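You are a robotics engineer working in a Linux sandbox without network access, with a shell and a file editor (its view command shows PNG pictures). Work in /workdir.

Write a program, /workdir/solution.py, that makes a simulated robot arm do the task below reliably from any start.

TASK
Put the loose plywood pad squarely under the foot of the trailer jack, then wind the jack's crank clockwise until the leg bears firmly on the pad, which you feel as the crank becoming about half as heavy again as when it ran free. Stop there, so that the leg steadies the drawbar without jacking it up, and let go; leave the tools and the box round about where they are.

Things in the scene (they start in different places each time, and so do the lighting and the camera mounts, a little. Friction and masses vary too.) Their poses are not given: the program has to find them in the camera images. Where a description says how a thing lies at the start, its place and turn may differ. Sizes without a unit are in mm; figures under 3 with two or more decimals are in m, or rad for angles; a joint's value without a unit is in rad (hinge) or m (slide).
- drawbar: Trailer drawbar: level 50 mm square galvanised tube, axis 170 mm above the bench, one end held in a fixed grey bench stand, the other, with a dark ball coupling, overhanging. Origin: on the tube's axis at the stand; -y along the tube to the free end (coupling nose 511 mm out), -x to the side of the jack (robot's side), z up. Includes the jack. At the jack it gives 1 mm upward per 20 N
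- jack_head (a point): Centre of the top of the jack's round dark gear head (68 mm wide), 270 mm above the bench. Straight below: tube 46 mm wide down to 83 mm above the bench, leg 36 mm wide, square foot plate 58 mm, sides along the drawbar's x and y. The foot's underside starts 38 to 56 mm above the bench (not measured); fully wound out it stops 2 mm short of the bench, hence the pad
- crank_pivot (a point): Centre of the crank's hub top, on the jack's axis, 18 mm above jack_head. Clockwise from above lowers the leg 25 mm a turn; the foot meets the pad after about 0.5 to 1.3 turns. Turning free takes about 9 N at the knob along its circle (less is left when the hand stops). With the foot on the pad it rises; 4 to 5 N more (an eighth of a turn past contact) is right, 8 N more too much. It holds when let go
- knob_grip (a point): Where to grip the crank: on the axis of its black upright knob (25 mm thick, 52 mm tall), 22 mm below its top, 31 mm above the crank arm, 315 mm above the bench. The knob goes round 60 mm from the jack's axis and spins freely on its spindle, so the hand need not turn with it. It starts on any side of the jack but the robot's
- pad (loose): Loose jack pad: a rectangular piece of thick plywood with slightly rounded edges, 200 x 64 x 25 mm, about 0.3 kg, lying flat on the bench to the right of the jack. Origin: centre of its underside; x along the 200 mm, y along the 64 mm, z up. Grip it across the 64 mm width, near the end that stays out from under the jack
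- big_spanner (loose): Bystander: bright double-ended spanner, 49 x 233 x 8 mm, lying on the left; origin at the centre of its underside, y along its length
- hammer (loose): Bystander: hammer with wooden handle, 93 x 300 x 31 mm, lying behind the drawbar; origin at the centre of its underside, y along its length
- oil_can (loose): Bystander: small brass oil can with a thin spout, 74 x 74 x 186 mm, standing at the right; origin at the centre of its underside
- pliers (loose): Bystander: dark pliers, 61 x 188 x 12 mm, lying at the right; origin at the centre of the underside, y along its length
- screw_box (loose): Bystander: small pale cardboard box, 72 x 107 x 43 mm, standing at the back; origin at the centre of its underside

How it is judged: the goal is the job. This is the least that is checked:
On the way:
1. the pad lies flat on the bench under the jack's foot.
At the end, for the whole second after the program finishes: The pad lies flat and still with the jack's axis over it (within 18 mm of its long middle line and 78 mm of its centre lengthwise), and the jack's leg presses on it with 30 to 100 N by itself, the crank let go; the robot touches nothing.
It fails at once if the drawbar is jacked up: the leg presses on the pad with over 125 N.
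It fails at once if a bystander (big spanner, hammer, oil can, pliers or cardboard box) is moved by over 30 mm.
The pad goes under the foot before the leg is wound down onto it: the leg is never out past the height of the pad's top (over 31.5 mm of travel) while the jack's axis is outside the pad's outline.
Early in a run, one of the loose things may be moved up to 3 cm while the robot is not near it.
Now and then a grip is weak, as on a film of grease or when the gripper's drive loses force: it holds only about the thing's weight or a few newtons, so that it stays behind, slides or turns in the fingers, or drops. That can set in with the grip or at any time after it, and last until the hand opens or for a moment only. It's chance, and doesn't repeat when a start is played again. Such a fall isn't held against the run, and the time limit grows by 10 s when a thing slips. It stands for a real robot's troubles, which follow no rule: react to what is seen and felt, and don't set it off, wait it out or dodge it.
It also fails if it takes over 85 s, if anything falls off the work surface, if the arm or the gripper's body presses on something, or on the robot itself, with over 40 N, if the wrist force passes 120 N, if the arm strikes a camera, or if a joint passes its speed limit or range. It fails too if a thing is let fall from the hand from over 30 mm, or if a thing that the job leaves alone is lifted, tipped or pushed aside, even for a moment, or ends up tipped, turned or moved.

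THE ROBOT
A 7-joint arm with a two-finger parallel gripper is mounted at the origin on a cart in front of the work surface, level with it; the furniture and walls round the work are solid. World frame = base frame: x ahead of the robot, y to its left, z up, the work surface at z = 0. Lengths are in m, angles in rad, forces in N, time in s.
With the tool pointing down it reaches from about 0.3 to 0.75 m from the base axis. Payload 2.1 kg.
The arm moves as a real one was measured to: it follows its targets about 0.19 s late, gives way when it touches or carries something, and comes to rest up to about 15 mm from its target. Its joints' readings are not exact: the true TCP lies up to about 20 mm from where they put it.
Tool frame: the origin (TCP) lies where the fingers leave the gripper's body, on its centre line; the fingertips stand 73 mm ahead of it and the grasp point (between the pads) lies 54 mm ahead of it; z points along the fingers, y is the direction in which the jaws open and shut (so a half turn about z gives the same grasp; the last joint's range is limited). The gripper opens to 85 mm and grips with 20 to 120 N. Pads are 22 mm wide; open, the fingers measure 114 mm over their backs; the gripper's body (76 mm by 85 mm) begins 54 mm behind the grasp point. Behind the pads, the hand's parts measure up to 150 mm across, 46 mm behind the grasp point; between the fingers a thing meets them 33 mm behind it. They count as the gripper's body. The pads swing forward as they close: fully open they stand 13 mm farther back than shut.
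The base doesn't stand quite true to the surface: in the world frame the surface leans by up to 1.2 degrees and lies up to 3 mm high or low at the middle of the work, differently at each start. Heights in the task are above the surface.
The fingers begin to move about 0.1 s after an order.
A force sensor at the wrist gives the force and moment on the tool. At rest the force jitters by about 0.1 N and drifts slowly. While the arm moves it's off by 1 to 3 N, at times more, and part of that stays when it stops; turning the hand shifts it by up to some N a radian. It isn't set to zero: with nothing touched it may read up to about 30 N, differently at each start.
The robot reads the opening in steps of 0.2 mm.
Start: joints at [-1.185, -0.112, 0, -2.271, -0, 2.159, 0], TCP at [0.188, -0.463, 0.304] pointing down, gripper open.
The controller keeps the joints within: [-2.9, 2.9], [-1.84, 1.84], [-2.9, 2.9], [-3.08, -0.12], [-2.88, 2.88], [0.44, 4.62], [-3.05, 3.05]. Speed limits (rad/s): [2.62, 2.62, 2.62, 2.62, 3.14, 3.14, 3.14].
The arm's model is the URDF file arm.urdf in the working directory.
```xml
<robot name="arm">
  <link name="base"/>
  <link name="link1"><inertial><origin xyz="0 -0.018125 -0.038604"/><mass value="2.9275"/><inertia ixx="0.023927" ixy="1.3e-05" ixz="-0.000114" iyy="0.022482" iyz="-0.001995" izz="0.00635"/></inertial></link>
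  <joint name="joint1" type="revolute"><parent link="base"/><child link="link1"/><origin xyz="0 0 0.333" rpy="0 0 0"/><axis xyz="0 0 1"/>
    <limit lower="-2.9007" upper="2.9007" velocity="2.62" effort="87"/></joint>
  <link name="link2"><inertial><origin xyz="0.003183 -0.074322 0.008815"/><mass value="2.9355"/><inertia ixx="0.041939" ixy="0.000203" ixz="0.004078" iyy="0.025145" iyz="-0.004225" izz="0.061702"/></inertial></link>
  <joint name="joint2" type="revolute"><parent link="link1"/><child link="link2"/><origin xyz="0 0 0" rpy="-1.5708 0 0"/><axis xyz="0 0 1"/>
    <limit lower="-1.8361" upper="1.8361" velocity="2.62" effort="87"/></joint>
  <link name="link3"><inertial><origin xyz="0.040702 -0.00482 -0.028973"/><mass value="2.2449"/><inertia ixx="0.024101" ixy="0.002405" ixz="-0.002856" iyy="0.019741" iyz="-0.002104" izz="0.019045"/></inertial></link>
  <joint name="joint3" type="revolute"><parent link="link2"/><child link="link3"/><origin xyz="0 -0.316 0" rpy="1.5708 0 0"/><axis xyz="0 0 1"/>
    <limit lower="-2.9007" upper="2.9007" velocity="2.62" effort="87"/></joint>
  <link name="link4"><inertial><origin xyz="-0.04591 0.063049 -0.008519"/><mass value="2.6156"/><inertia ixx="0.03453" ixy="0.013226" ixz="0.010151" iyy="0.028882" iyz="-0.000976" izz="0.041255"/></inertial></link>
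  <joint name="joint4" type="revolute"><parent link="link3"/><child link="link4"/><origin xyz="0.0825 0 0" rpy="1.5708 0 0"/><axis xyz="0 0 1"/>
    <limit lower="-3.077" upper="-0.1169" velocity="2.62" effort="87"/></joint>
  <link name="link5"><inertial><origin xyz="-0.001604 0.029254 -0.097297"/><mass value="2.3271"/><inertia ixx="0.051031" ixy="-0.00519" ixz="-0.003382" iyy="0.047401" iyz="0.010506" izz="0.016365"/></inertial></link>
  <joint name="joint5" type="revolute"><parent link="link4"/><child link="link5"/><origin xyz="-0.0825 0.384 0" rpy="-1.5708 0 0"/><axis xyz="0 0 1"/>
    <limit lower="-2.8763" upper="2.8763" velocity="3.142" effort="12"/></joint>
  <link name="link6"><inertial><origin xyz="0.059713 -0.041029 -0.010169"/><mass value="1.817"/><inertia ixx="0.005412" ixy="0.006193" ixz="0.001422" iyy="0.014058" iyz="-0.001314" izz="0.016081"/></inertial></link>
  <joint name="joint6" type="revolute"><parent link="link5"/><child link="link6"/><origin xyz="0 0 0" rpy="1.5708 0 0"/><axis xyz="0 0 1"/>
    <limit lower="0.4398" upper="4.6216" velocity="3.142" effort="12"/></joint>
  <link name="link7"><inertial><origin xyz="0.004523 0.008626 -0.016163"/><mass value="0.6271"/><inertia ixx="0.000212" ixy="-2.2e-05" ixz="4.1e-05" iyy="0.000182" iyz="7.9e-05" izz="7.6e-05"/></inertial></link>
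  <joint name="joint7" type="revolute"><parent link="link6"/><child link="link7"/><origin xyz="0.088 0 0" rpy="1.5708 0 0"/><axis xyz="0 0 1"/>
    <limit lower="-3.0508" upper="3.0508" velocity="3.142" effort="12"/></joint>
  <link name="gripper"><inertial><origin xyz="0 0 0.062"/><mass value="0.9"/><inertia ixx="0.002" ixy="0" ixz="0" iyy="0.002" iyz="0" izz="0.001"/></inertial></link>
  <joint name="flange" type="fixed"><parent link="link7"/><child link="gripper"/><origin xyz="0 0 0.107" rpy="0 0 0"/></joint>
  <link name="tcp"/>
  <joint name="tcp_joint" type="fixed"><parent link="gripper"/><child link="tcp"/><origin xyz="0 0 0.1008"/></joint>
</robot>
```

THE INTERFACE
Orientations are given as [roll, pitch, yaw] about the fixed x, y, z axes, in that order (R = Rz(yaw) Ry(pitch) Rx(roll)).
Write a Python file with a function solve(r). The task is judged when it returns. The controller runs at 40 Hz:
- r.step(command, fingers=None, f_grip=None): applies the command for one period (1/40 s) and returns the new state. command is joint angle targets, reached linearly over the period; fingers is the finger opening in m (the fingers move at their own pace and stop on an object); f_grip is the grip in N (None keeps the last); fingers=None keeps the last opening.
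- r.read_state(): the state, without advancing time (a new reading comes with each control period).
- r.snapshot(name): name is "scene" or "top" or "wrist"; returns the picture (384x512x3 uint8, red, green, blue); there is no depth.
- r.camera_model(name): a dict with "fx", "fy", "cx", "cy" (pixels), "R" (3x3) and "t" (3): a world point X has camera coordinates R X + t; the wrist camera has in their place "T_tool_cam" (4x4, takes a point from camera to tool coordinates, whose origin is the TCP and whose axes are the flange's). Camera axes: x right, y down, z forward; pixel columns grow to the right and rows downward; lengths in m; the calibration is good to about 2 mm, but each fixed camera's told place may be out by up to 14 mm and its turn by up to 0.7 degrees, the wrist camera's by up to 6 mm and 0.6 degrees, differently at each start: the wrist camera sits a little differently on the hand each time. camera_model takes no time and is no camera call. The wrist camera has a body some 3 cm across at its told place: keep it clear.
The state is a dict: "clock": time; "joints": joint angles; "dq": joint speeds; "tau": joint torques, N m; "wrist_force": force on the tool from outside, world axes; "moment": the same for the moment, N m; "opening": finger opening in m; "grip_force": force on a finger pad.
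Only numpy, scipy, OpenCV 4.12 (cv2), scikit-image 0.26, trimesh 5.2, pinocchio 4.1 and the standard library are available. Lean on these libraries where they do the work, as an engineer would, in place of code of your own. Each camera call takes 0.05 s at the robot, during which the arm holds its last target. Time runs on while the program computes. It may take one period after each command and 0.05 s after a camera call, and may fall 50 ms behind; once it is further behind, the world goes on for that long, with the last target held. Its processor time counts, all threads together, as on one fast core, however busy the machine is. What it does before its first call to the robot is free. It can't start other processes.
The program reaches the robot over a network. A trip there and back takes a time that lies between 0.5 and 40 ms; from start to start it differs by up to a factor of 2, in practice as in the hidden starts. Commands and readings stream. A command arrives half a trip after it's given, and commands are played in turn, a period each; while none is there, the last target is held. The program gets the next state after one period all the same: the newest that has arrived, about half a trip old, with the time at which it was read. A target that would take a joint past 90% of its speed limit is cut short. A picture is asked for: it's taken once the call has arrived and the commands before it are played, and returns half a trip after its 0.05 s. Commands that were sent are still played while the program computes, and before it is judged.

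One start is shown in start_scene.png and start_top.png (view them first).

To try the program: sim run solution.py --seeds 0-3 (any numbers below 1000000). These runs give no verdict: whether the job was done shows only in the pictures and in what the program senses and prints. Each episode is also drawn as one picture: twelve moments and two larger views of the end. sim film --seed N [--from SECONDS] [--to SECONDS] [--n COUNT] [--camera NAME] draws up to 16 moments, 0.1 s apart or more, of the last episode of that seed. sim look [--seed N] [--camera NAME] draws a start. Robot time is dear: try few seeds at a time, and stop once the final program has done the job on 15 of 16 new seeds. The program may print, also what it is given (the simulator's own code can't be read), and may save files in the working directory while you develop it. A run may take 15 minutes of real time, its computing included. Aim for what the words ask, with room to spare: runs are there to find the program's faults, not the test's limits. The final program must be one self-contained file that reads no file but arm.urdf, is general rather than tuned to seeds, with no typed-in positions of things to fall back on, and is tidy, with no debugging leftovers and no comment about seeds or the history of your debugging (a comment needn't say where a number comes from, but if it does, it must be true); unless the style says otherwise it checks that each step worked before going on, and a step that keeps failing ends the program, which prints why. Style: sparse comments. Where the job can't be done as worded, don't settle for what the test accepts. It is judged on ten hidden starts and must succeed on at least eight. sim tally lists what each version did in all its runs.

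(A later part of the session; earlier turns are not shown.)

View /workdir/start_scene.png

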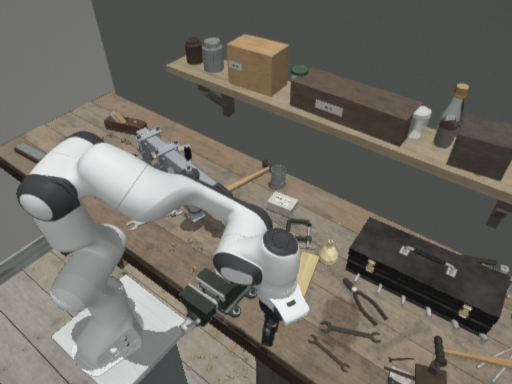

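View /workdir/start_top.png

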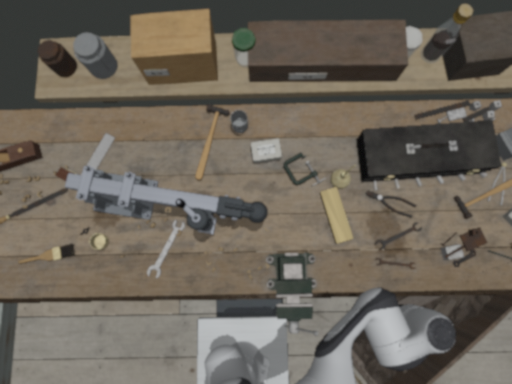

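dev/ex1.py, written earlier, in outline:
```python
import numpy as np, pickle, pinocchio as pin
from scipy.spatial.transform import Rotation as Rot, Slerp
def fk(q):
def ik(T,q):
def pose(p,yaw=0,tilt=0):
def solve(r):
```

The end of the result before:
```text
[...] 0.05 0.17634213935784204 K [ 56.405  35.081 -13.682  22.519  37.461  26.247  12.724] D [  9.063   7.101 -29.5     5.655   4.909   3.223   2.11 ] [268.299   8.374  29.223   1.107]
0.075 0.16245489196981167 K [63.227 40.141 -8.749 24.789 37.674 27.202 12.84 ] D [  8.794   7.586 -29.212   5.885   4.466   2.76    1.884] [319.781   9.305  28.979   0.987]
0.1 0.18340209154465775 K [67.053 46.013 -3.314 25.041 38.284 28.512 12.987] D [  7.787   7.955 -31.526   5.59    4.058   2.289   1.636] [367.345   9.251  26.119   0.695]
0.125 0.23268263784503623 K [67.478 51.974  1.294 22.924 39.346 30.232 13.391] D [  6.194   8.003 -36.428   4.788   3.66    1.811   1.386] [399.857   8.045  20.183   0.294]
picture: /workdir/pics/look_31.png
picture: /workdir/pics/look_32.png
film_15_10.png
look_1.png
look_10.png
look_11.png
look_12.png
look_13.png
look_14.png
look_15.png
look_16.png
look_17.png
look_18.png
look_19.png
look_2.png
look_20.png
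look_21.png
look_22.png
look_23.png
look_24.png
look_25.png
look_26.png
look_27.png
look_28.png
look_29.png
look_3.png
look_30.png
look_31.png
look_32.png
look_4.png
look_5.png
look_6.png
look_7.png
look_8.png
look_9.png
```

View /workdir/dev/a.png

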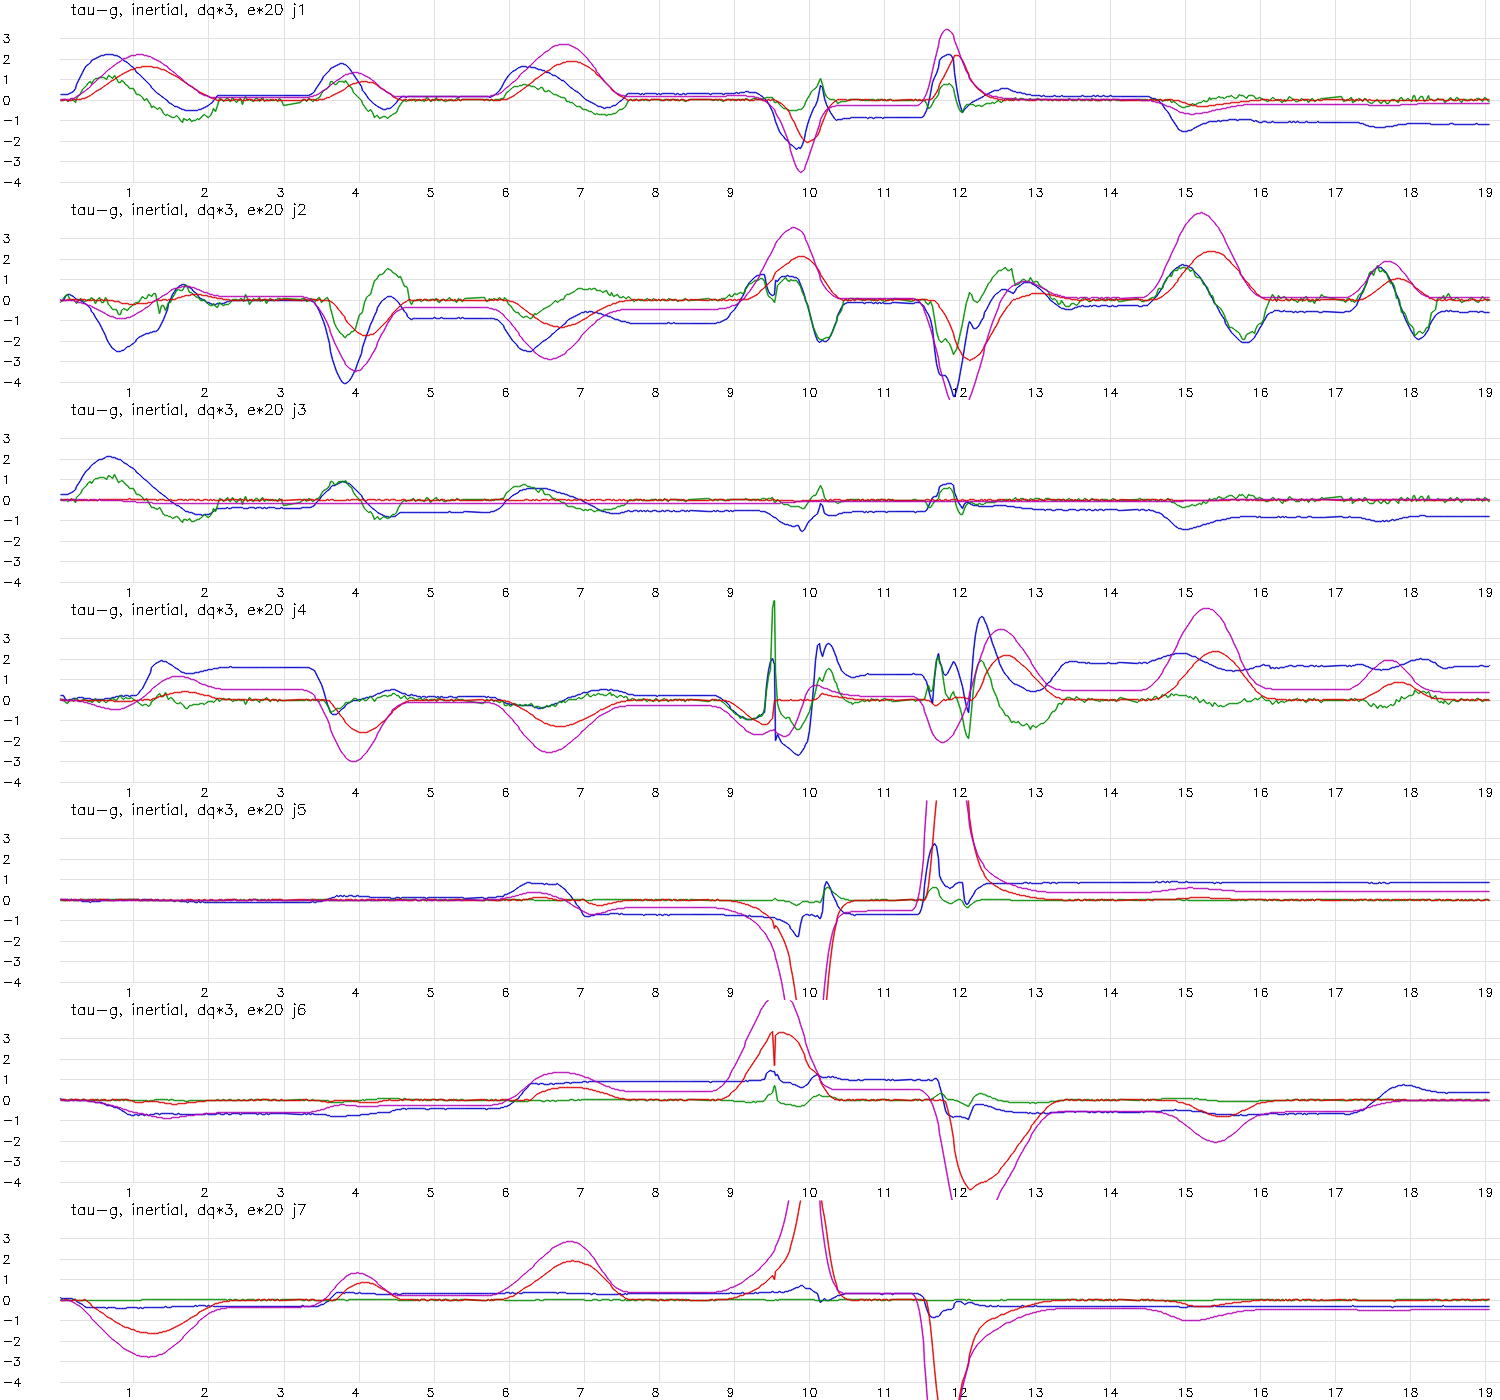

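```bash
cd /workdir; cat > dev/an3.py <<'E'
import cv2,numpy as np,pickle
z=lambda im,x0,y0,w,h,s:cv2.resize(im[y0:y0+h,x0:x0+w],None,fx=s,fy=s,interpolation=cv2.INTER_CUBIC)
d=pickle.load(open("dev/ex1.pkl","rb"));P=d["pics"]
ims=[P[0]["wrist"][...,::-1],P[2]["wrist"][...,::-1]]+[cv2.imread(f"pics/look_{i}.png") for i in (13,14,15,16)]
g=lambda im:(255*(im/255.)**.6).astype("u1")
cv2.imwrite("dev/a.png",np.vstack([np.hstack([z(g(im),100,225,300,115,3) for im in ims[i:i+2]]) for i in(0,2,4)]))
rows=[]
st=[pickle.load(open(f"dev/start_{i:02d}.pkl","rb"))["top"] for i in(10,6)]
for im in [P[0]["wrist"],P[4]["wrist"]]+st:
    f=im.astype("f4");R,G,B=f.transpose(2,0,1);S=f.sum(2)+30
    a=(2*G-R-B)/S;b=(R-B)/S;c=(G-B)/S
    v=lambda x,lo,hi:cv2.cvtColor(np.clip((x-lo)/(hi-lo)*255,0,255).astype("u1"),8)
    rows.append(np.hstack([im[...,::-1],v(a,-.03,.1),v(b,-.05,.25),v(c,-.03,.15)]))
cv2.imwrite("dev/b.png",np.vstack(rows))
E
python dev/an3.py
```

View /workdir/dev/a.png

View /workdir/dev/b.png

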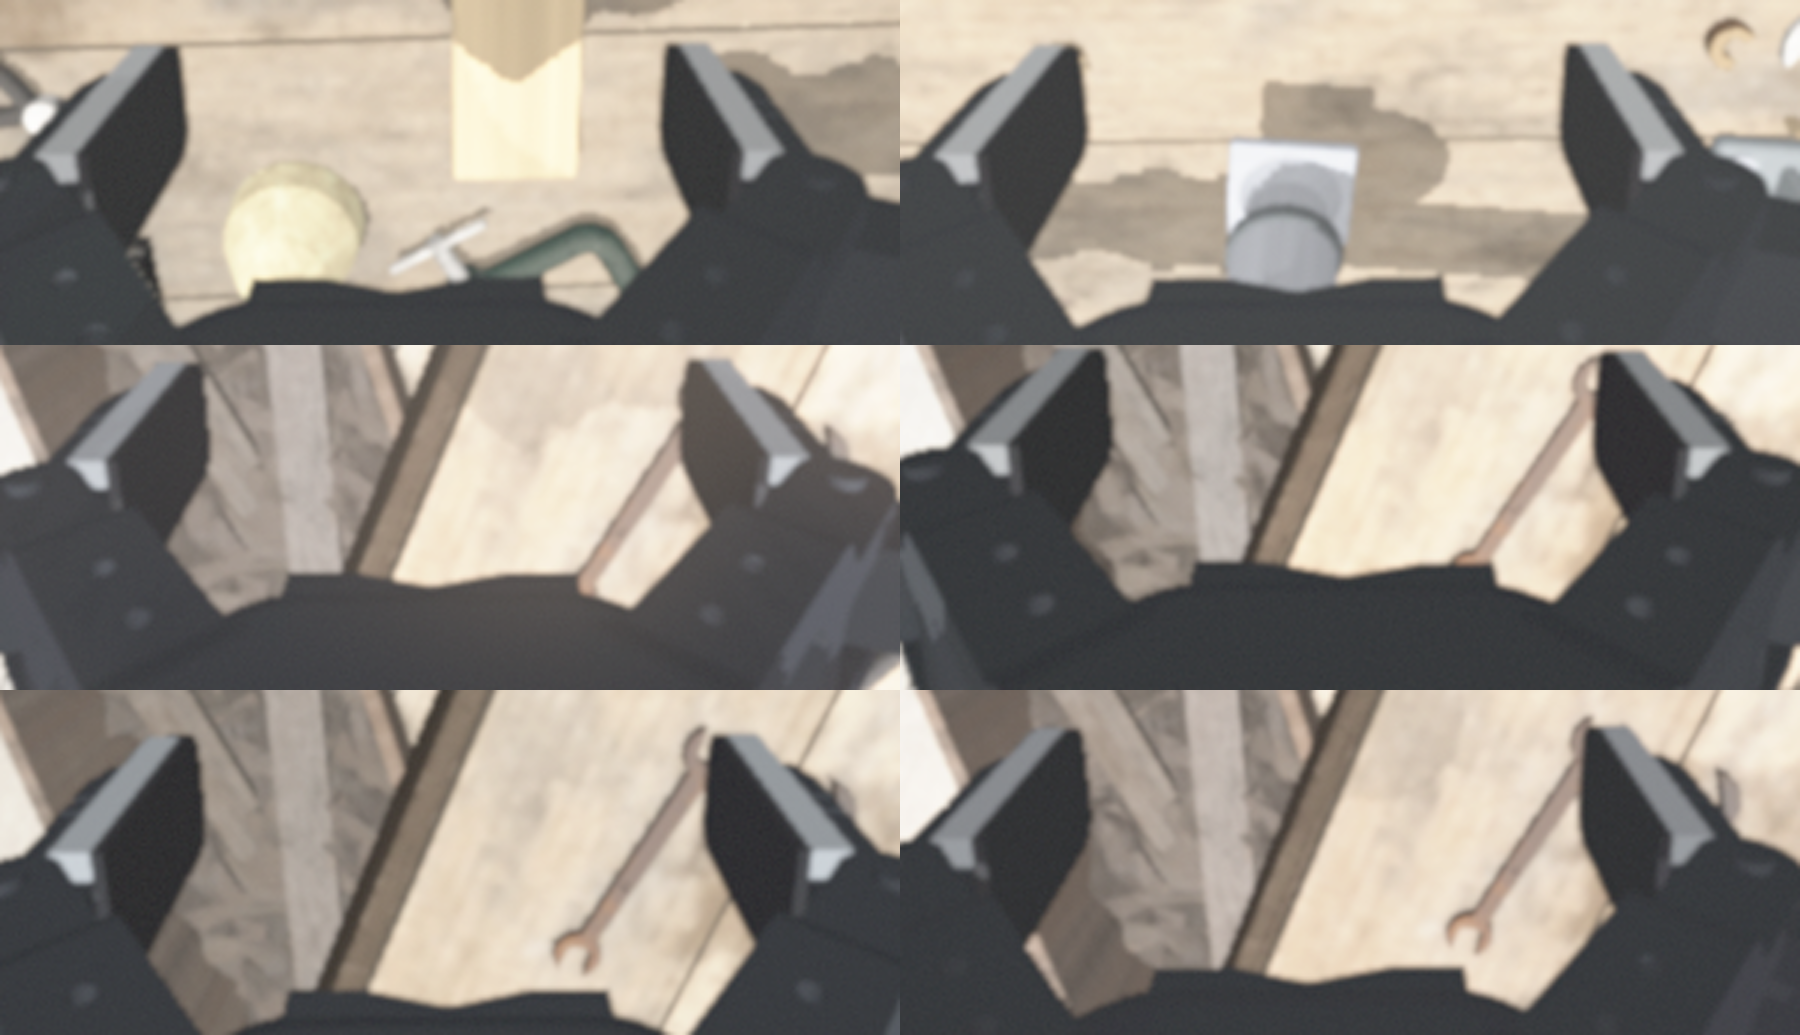

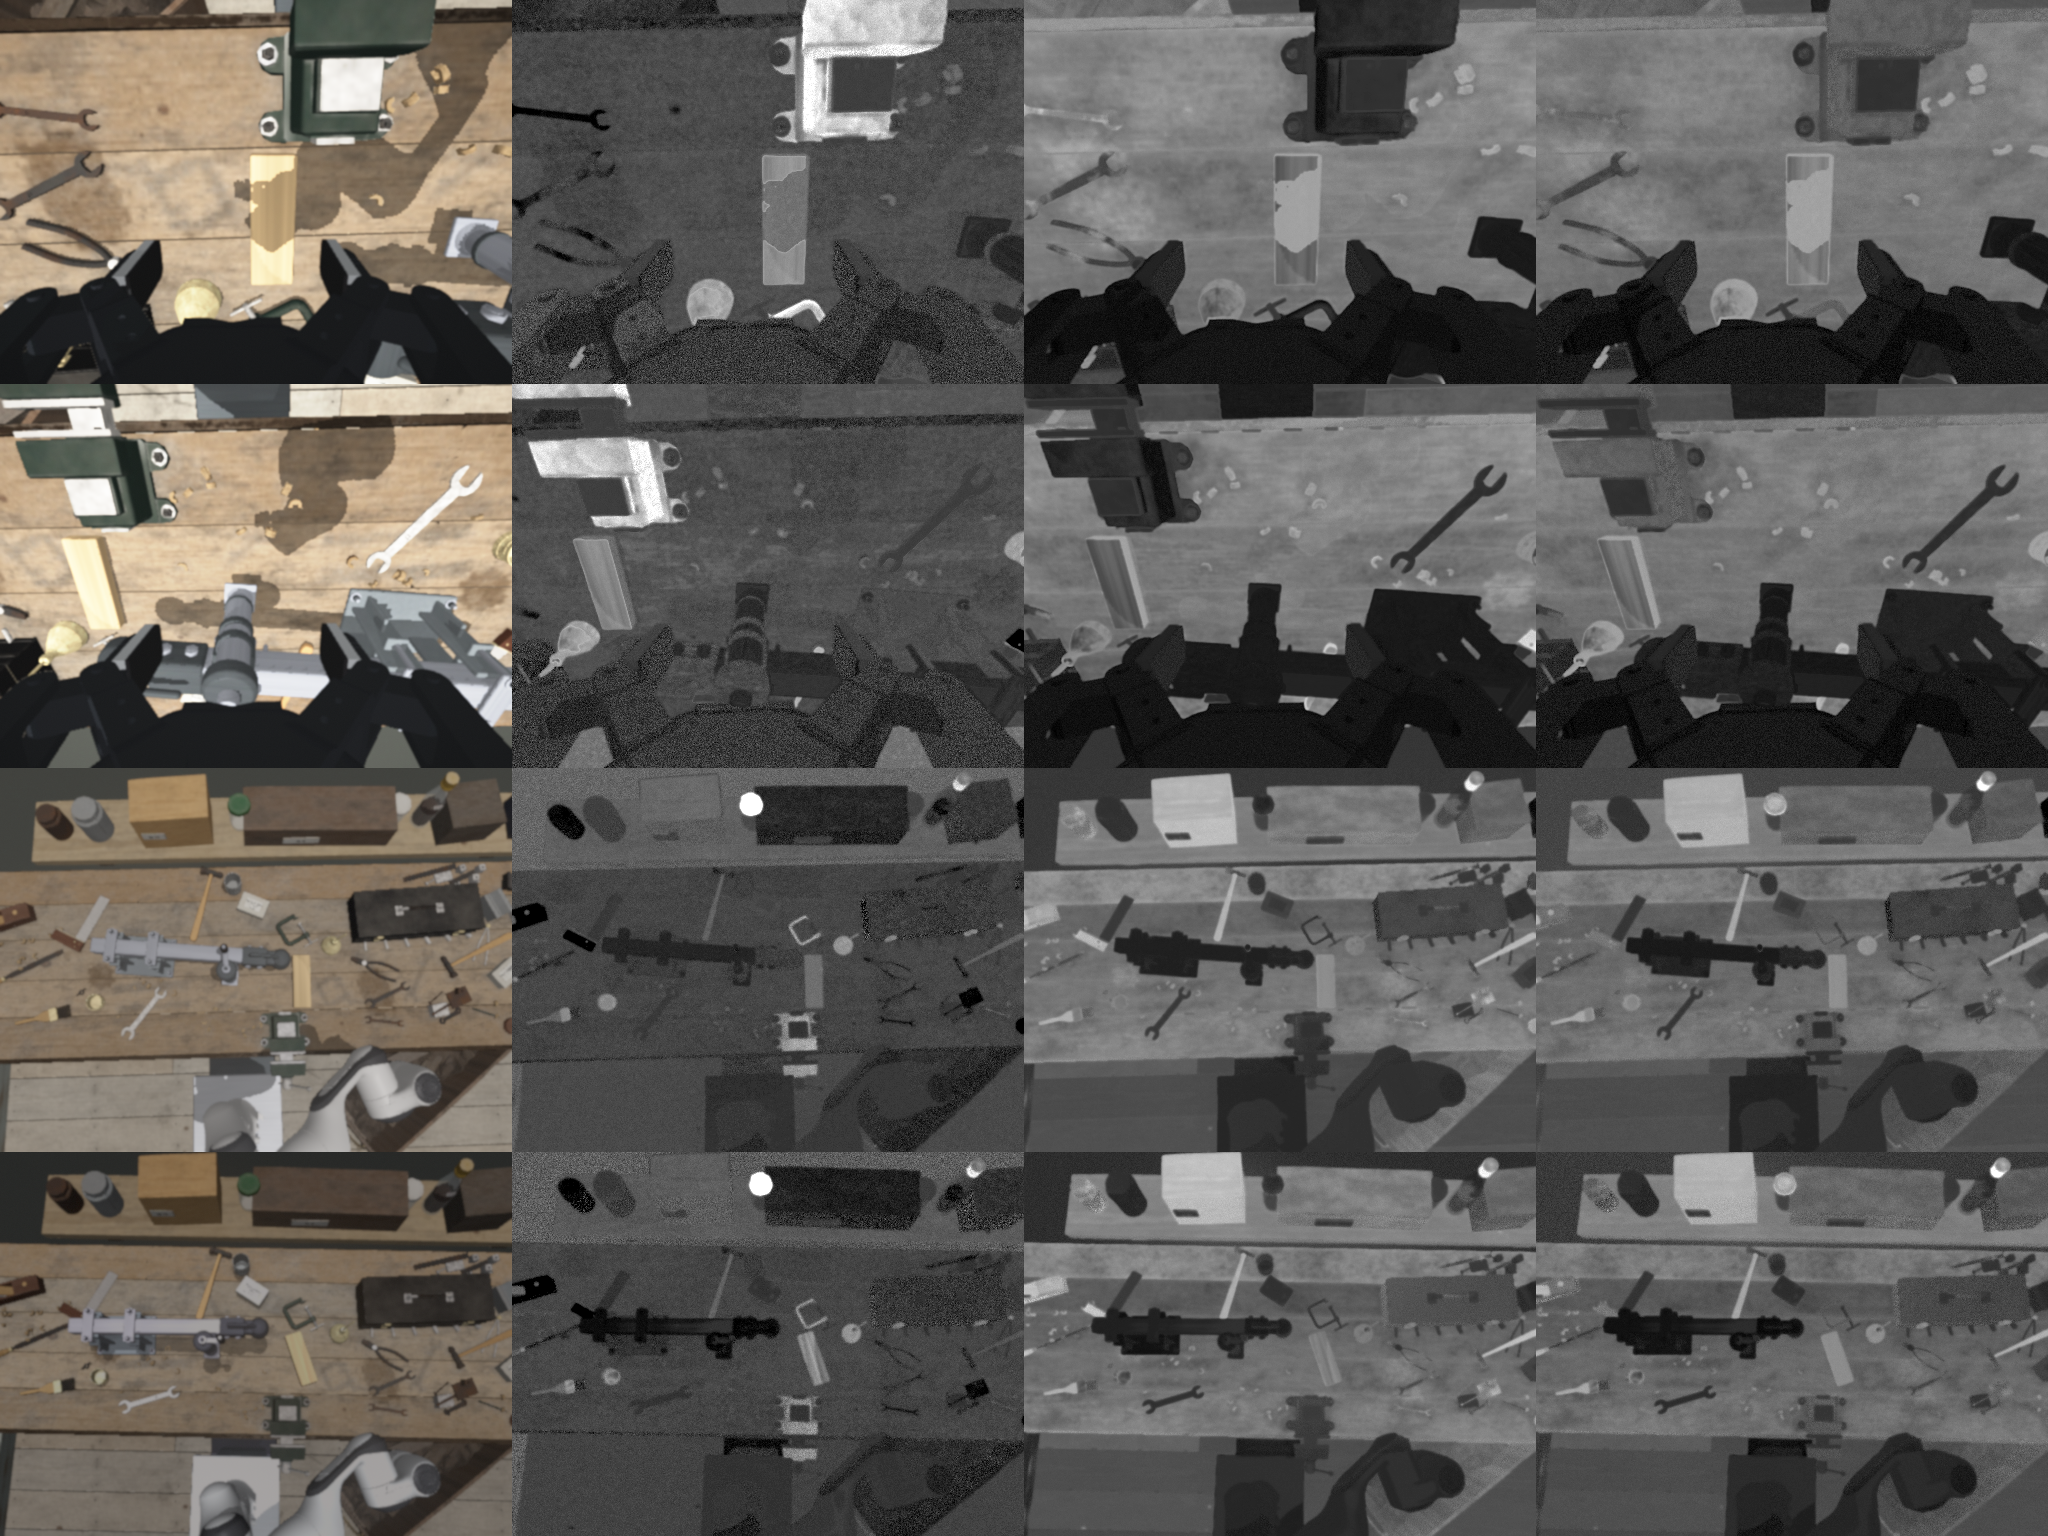

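```bash
cd /workdir; cat > dev/an4.py <<'E'
import sys;sys.path.insert(0,"dev")
from ex1 import *;import cv2,itertools
d=pickle.load(open("dev/ex1.pkl","rb"));P=d["pics"];out=[]
for i,c in((0,"scene"),(5,"scene"),(0,"top"),(2,"scene")):
    M=d["ms"][c];T=fk(P[i]["q"]);s=8
    pr=lambda X:(lambda Y:np.c_[M["fx"]*Y[:,0]/Y[:,2]+M["cx"],M["fy"]*Y[:,1]/Y[:,2]+M["cy"]])((np.array(X)@T[:3,:3].T+T[:3,3])@M["R"].T+M["t"])
    c0=pr([[0,0,-.08]])[0].astype(int)-55;c0=np.maximum(c0,0)
    im=cv2.resize(P[i][c][c0[1]:c0[1]+110,c0[0]:c0[0]+110,::-1],None,fx=s,fy=s,interpolation=cv2.INTER_CUBIC)
    dr=lambda X,col:cv2.polylines(im,[((pr(X)-c0+.5)*s).astype("i4")],True,col,1)
    for z in(-.12,-.15):
        dr([[(a-b)*.7071,(a+b)*.7071,z] for a,b in((0,.034),(.09,.034),(.09,-.034),(0,-.034))],(0,0,255))
    a=np.linspace(0,6.3,30)
    for z,r in((-.1008,.043),(0,.043),(-.25,.05)):dr(np.c_[r*np.cos(a),r*np.sin(a),a*0+z],(0,255,0))
    dr([[0,.0427,.06],[0,-.0427,.06]],(255,0,0))
    out.append(im)
cv2.imwrite("dev/a.png",np.vstack([np.hstack(out[:2]),np.hstack(out[2:])]))
# straightness of plank lines in the wrist picture
g=cv2.GaussianBlur(P[1]["wrist"][...,1].astype("f4"),(0,0),1.)
for v0 in(79,):
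    us=np.r_[5:150:10,300:505:10];vs=[]
    for u in us:
        p=np.gradient(g[65:95,u-2:u+3].mean(1));k=p.argmax();vs.append(65+k+.5*(p[k-1]-p[k+1])/(p[k-1]-2*p[k]+p[k+1]))
    print(np.round(vs,1),np.polyfit(us-254,vs,2))
E
python dev/an4.py
```

View /workdir/dev/a.png

```text
[79.8 79.8 79.9 80.  79.9 80.  80.  80.1 80.  80.1 80.1 80.  80.4 80.3
 80.3 80.4 80.5 80.7 80.6 80.7 80.8 80.6 80.7 80.7 80.6 80.4 80.7 80.3
 80.3 80.5 80.4 80.5 80.4 80.3 80.3 80.5] [-8.35238245e-06  1.20175960e-03  8.05468716e+01]
```

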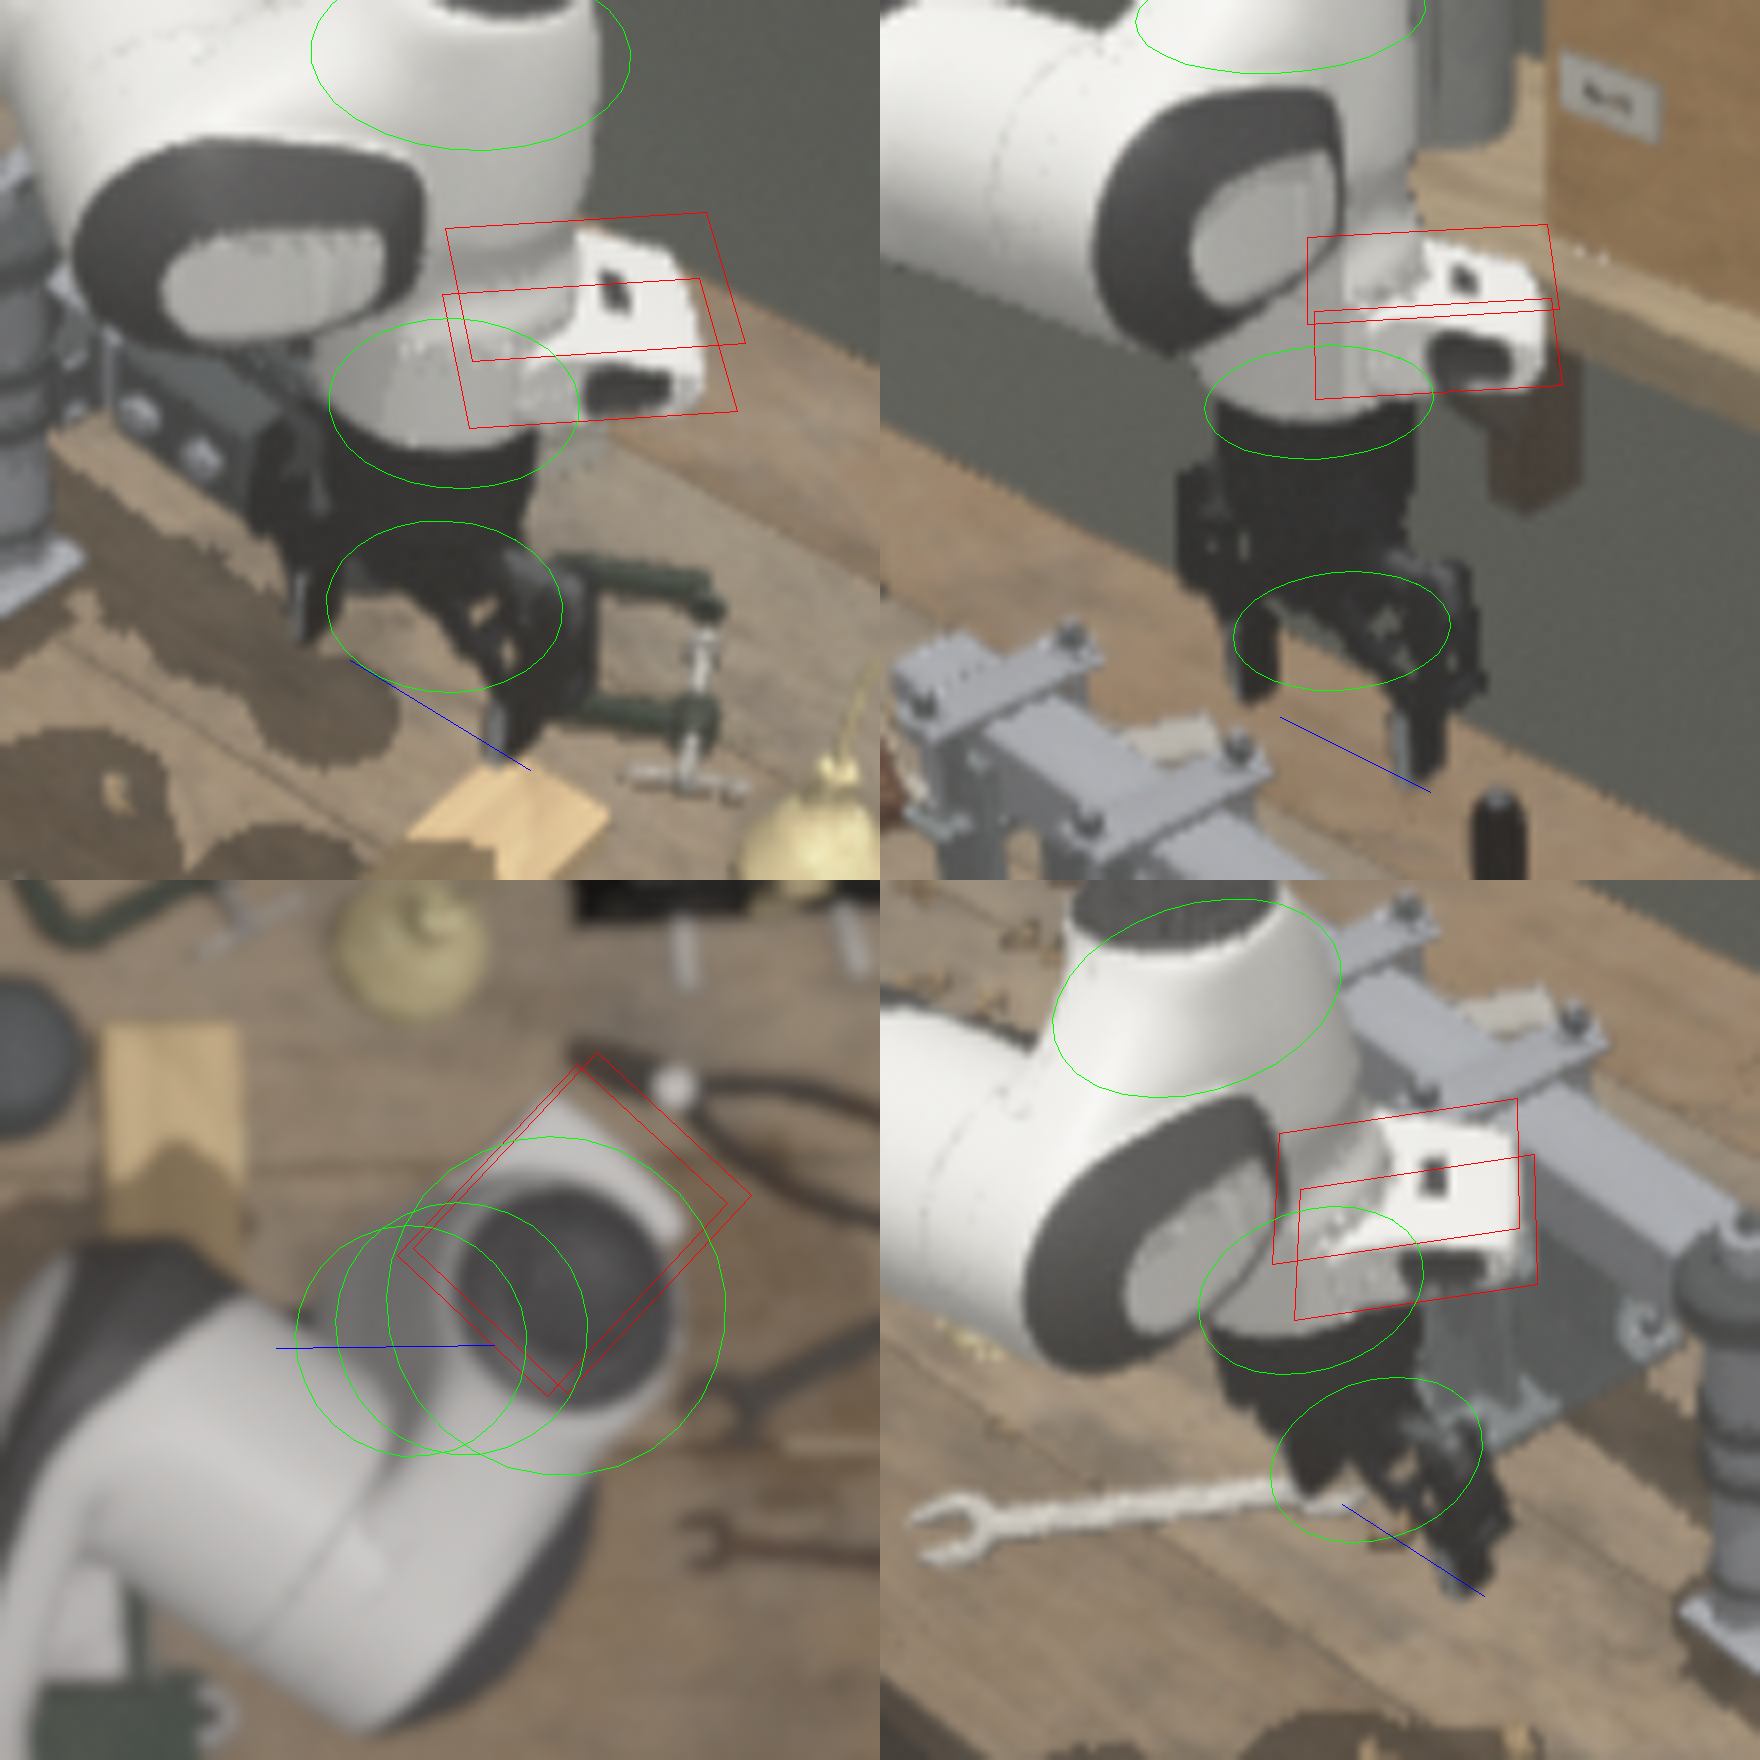

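```bash
cd /workdir; cat > dev/an5.py <<'E'
import sys;sys.path.insert(0,"dev")
from ex1 import *;import cv2
d=pickle.load(open("dev/ex1.pkl","rb"));P=d["pics"];M=d["ms"]["wrist"]
T=np.linalg.inv(fk(P[6]["q"])@M["T_tool_cam"]);out=[]
for z in(.17,.195,.258):
    U,V=np.meshgrid(np.arange(.14,-.06,-.0005),np.arange(.3,-.25,-.0005),indexing="ij");a=-.085
    X=np.stack([.521+U*np.cos(a)-V*np.sin(a),.007+U*np.sin(a)+V*np.cos(a),U*0+z],-1)@T[:3,:3].T+T[:3,3]
    im=cv2.remap(P[6]["wrist"],(M["fx"]*X[...,0]/X[...,2]+M["cx"]).astype("f"),(M["fy"]*X[...,1]/X[...,2]+M["cy"]).astype("f"),cv2.INTER_CUBIC)[...,::-1].copy()
    for i in range(0,400,40):
        for j in range(0,1100,40):cv2.circle(im,(j,i),1,(0,255,0),-1)
    cv2.circle(im,(600,280),68,(0,0,255),1);out.append(im)
cv2.imwrite("dev/a.png",np.vstack(out))
E
python dev/an5.py; mkdir -p dev/tops; for s in $(seq 100 159); do f=$(sim look --seed $s --camera top | sed 's/picture: //'); mv $f dev/tops/$s.png; done; ls dev/tops | wc -l
```

View /workdir/dev/a.png

```text
60
```

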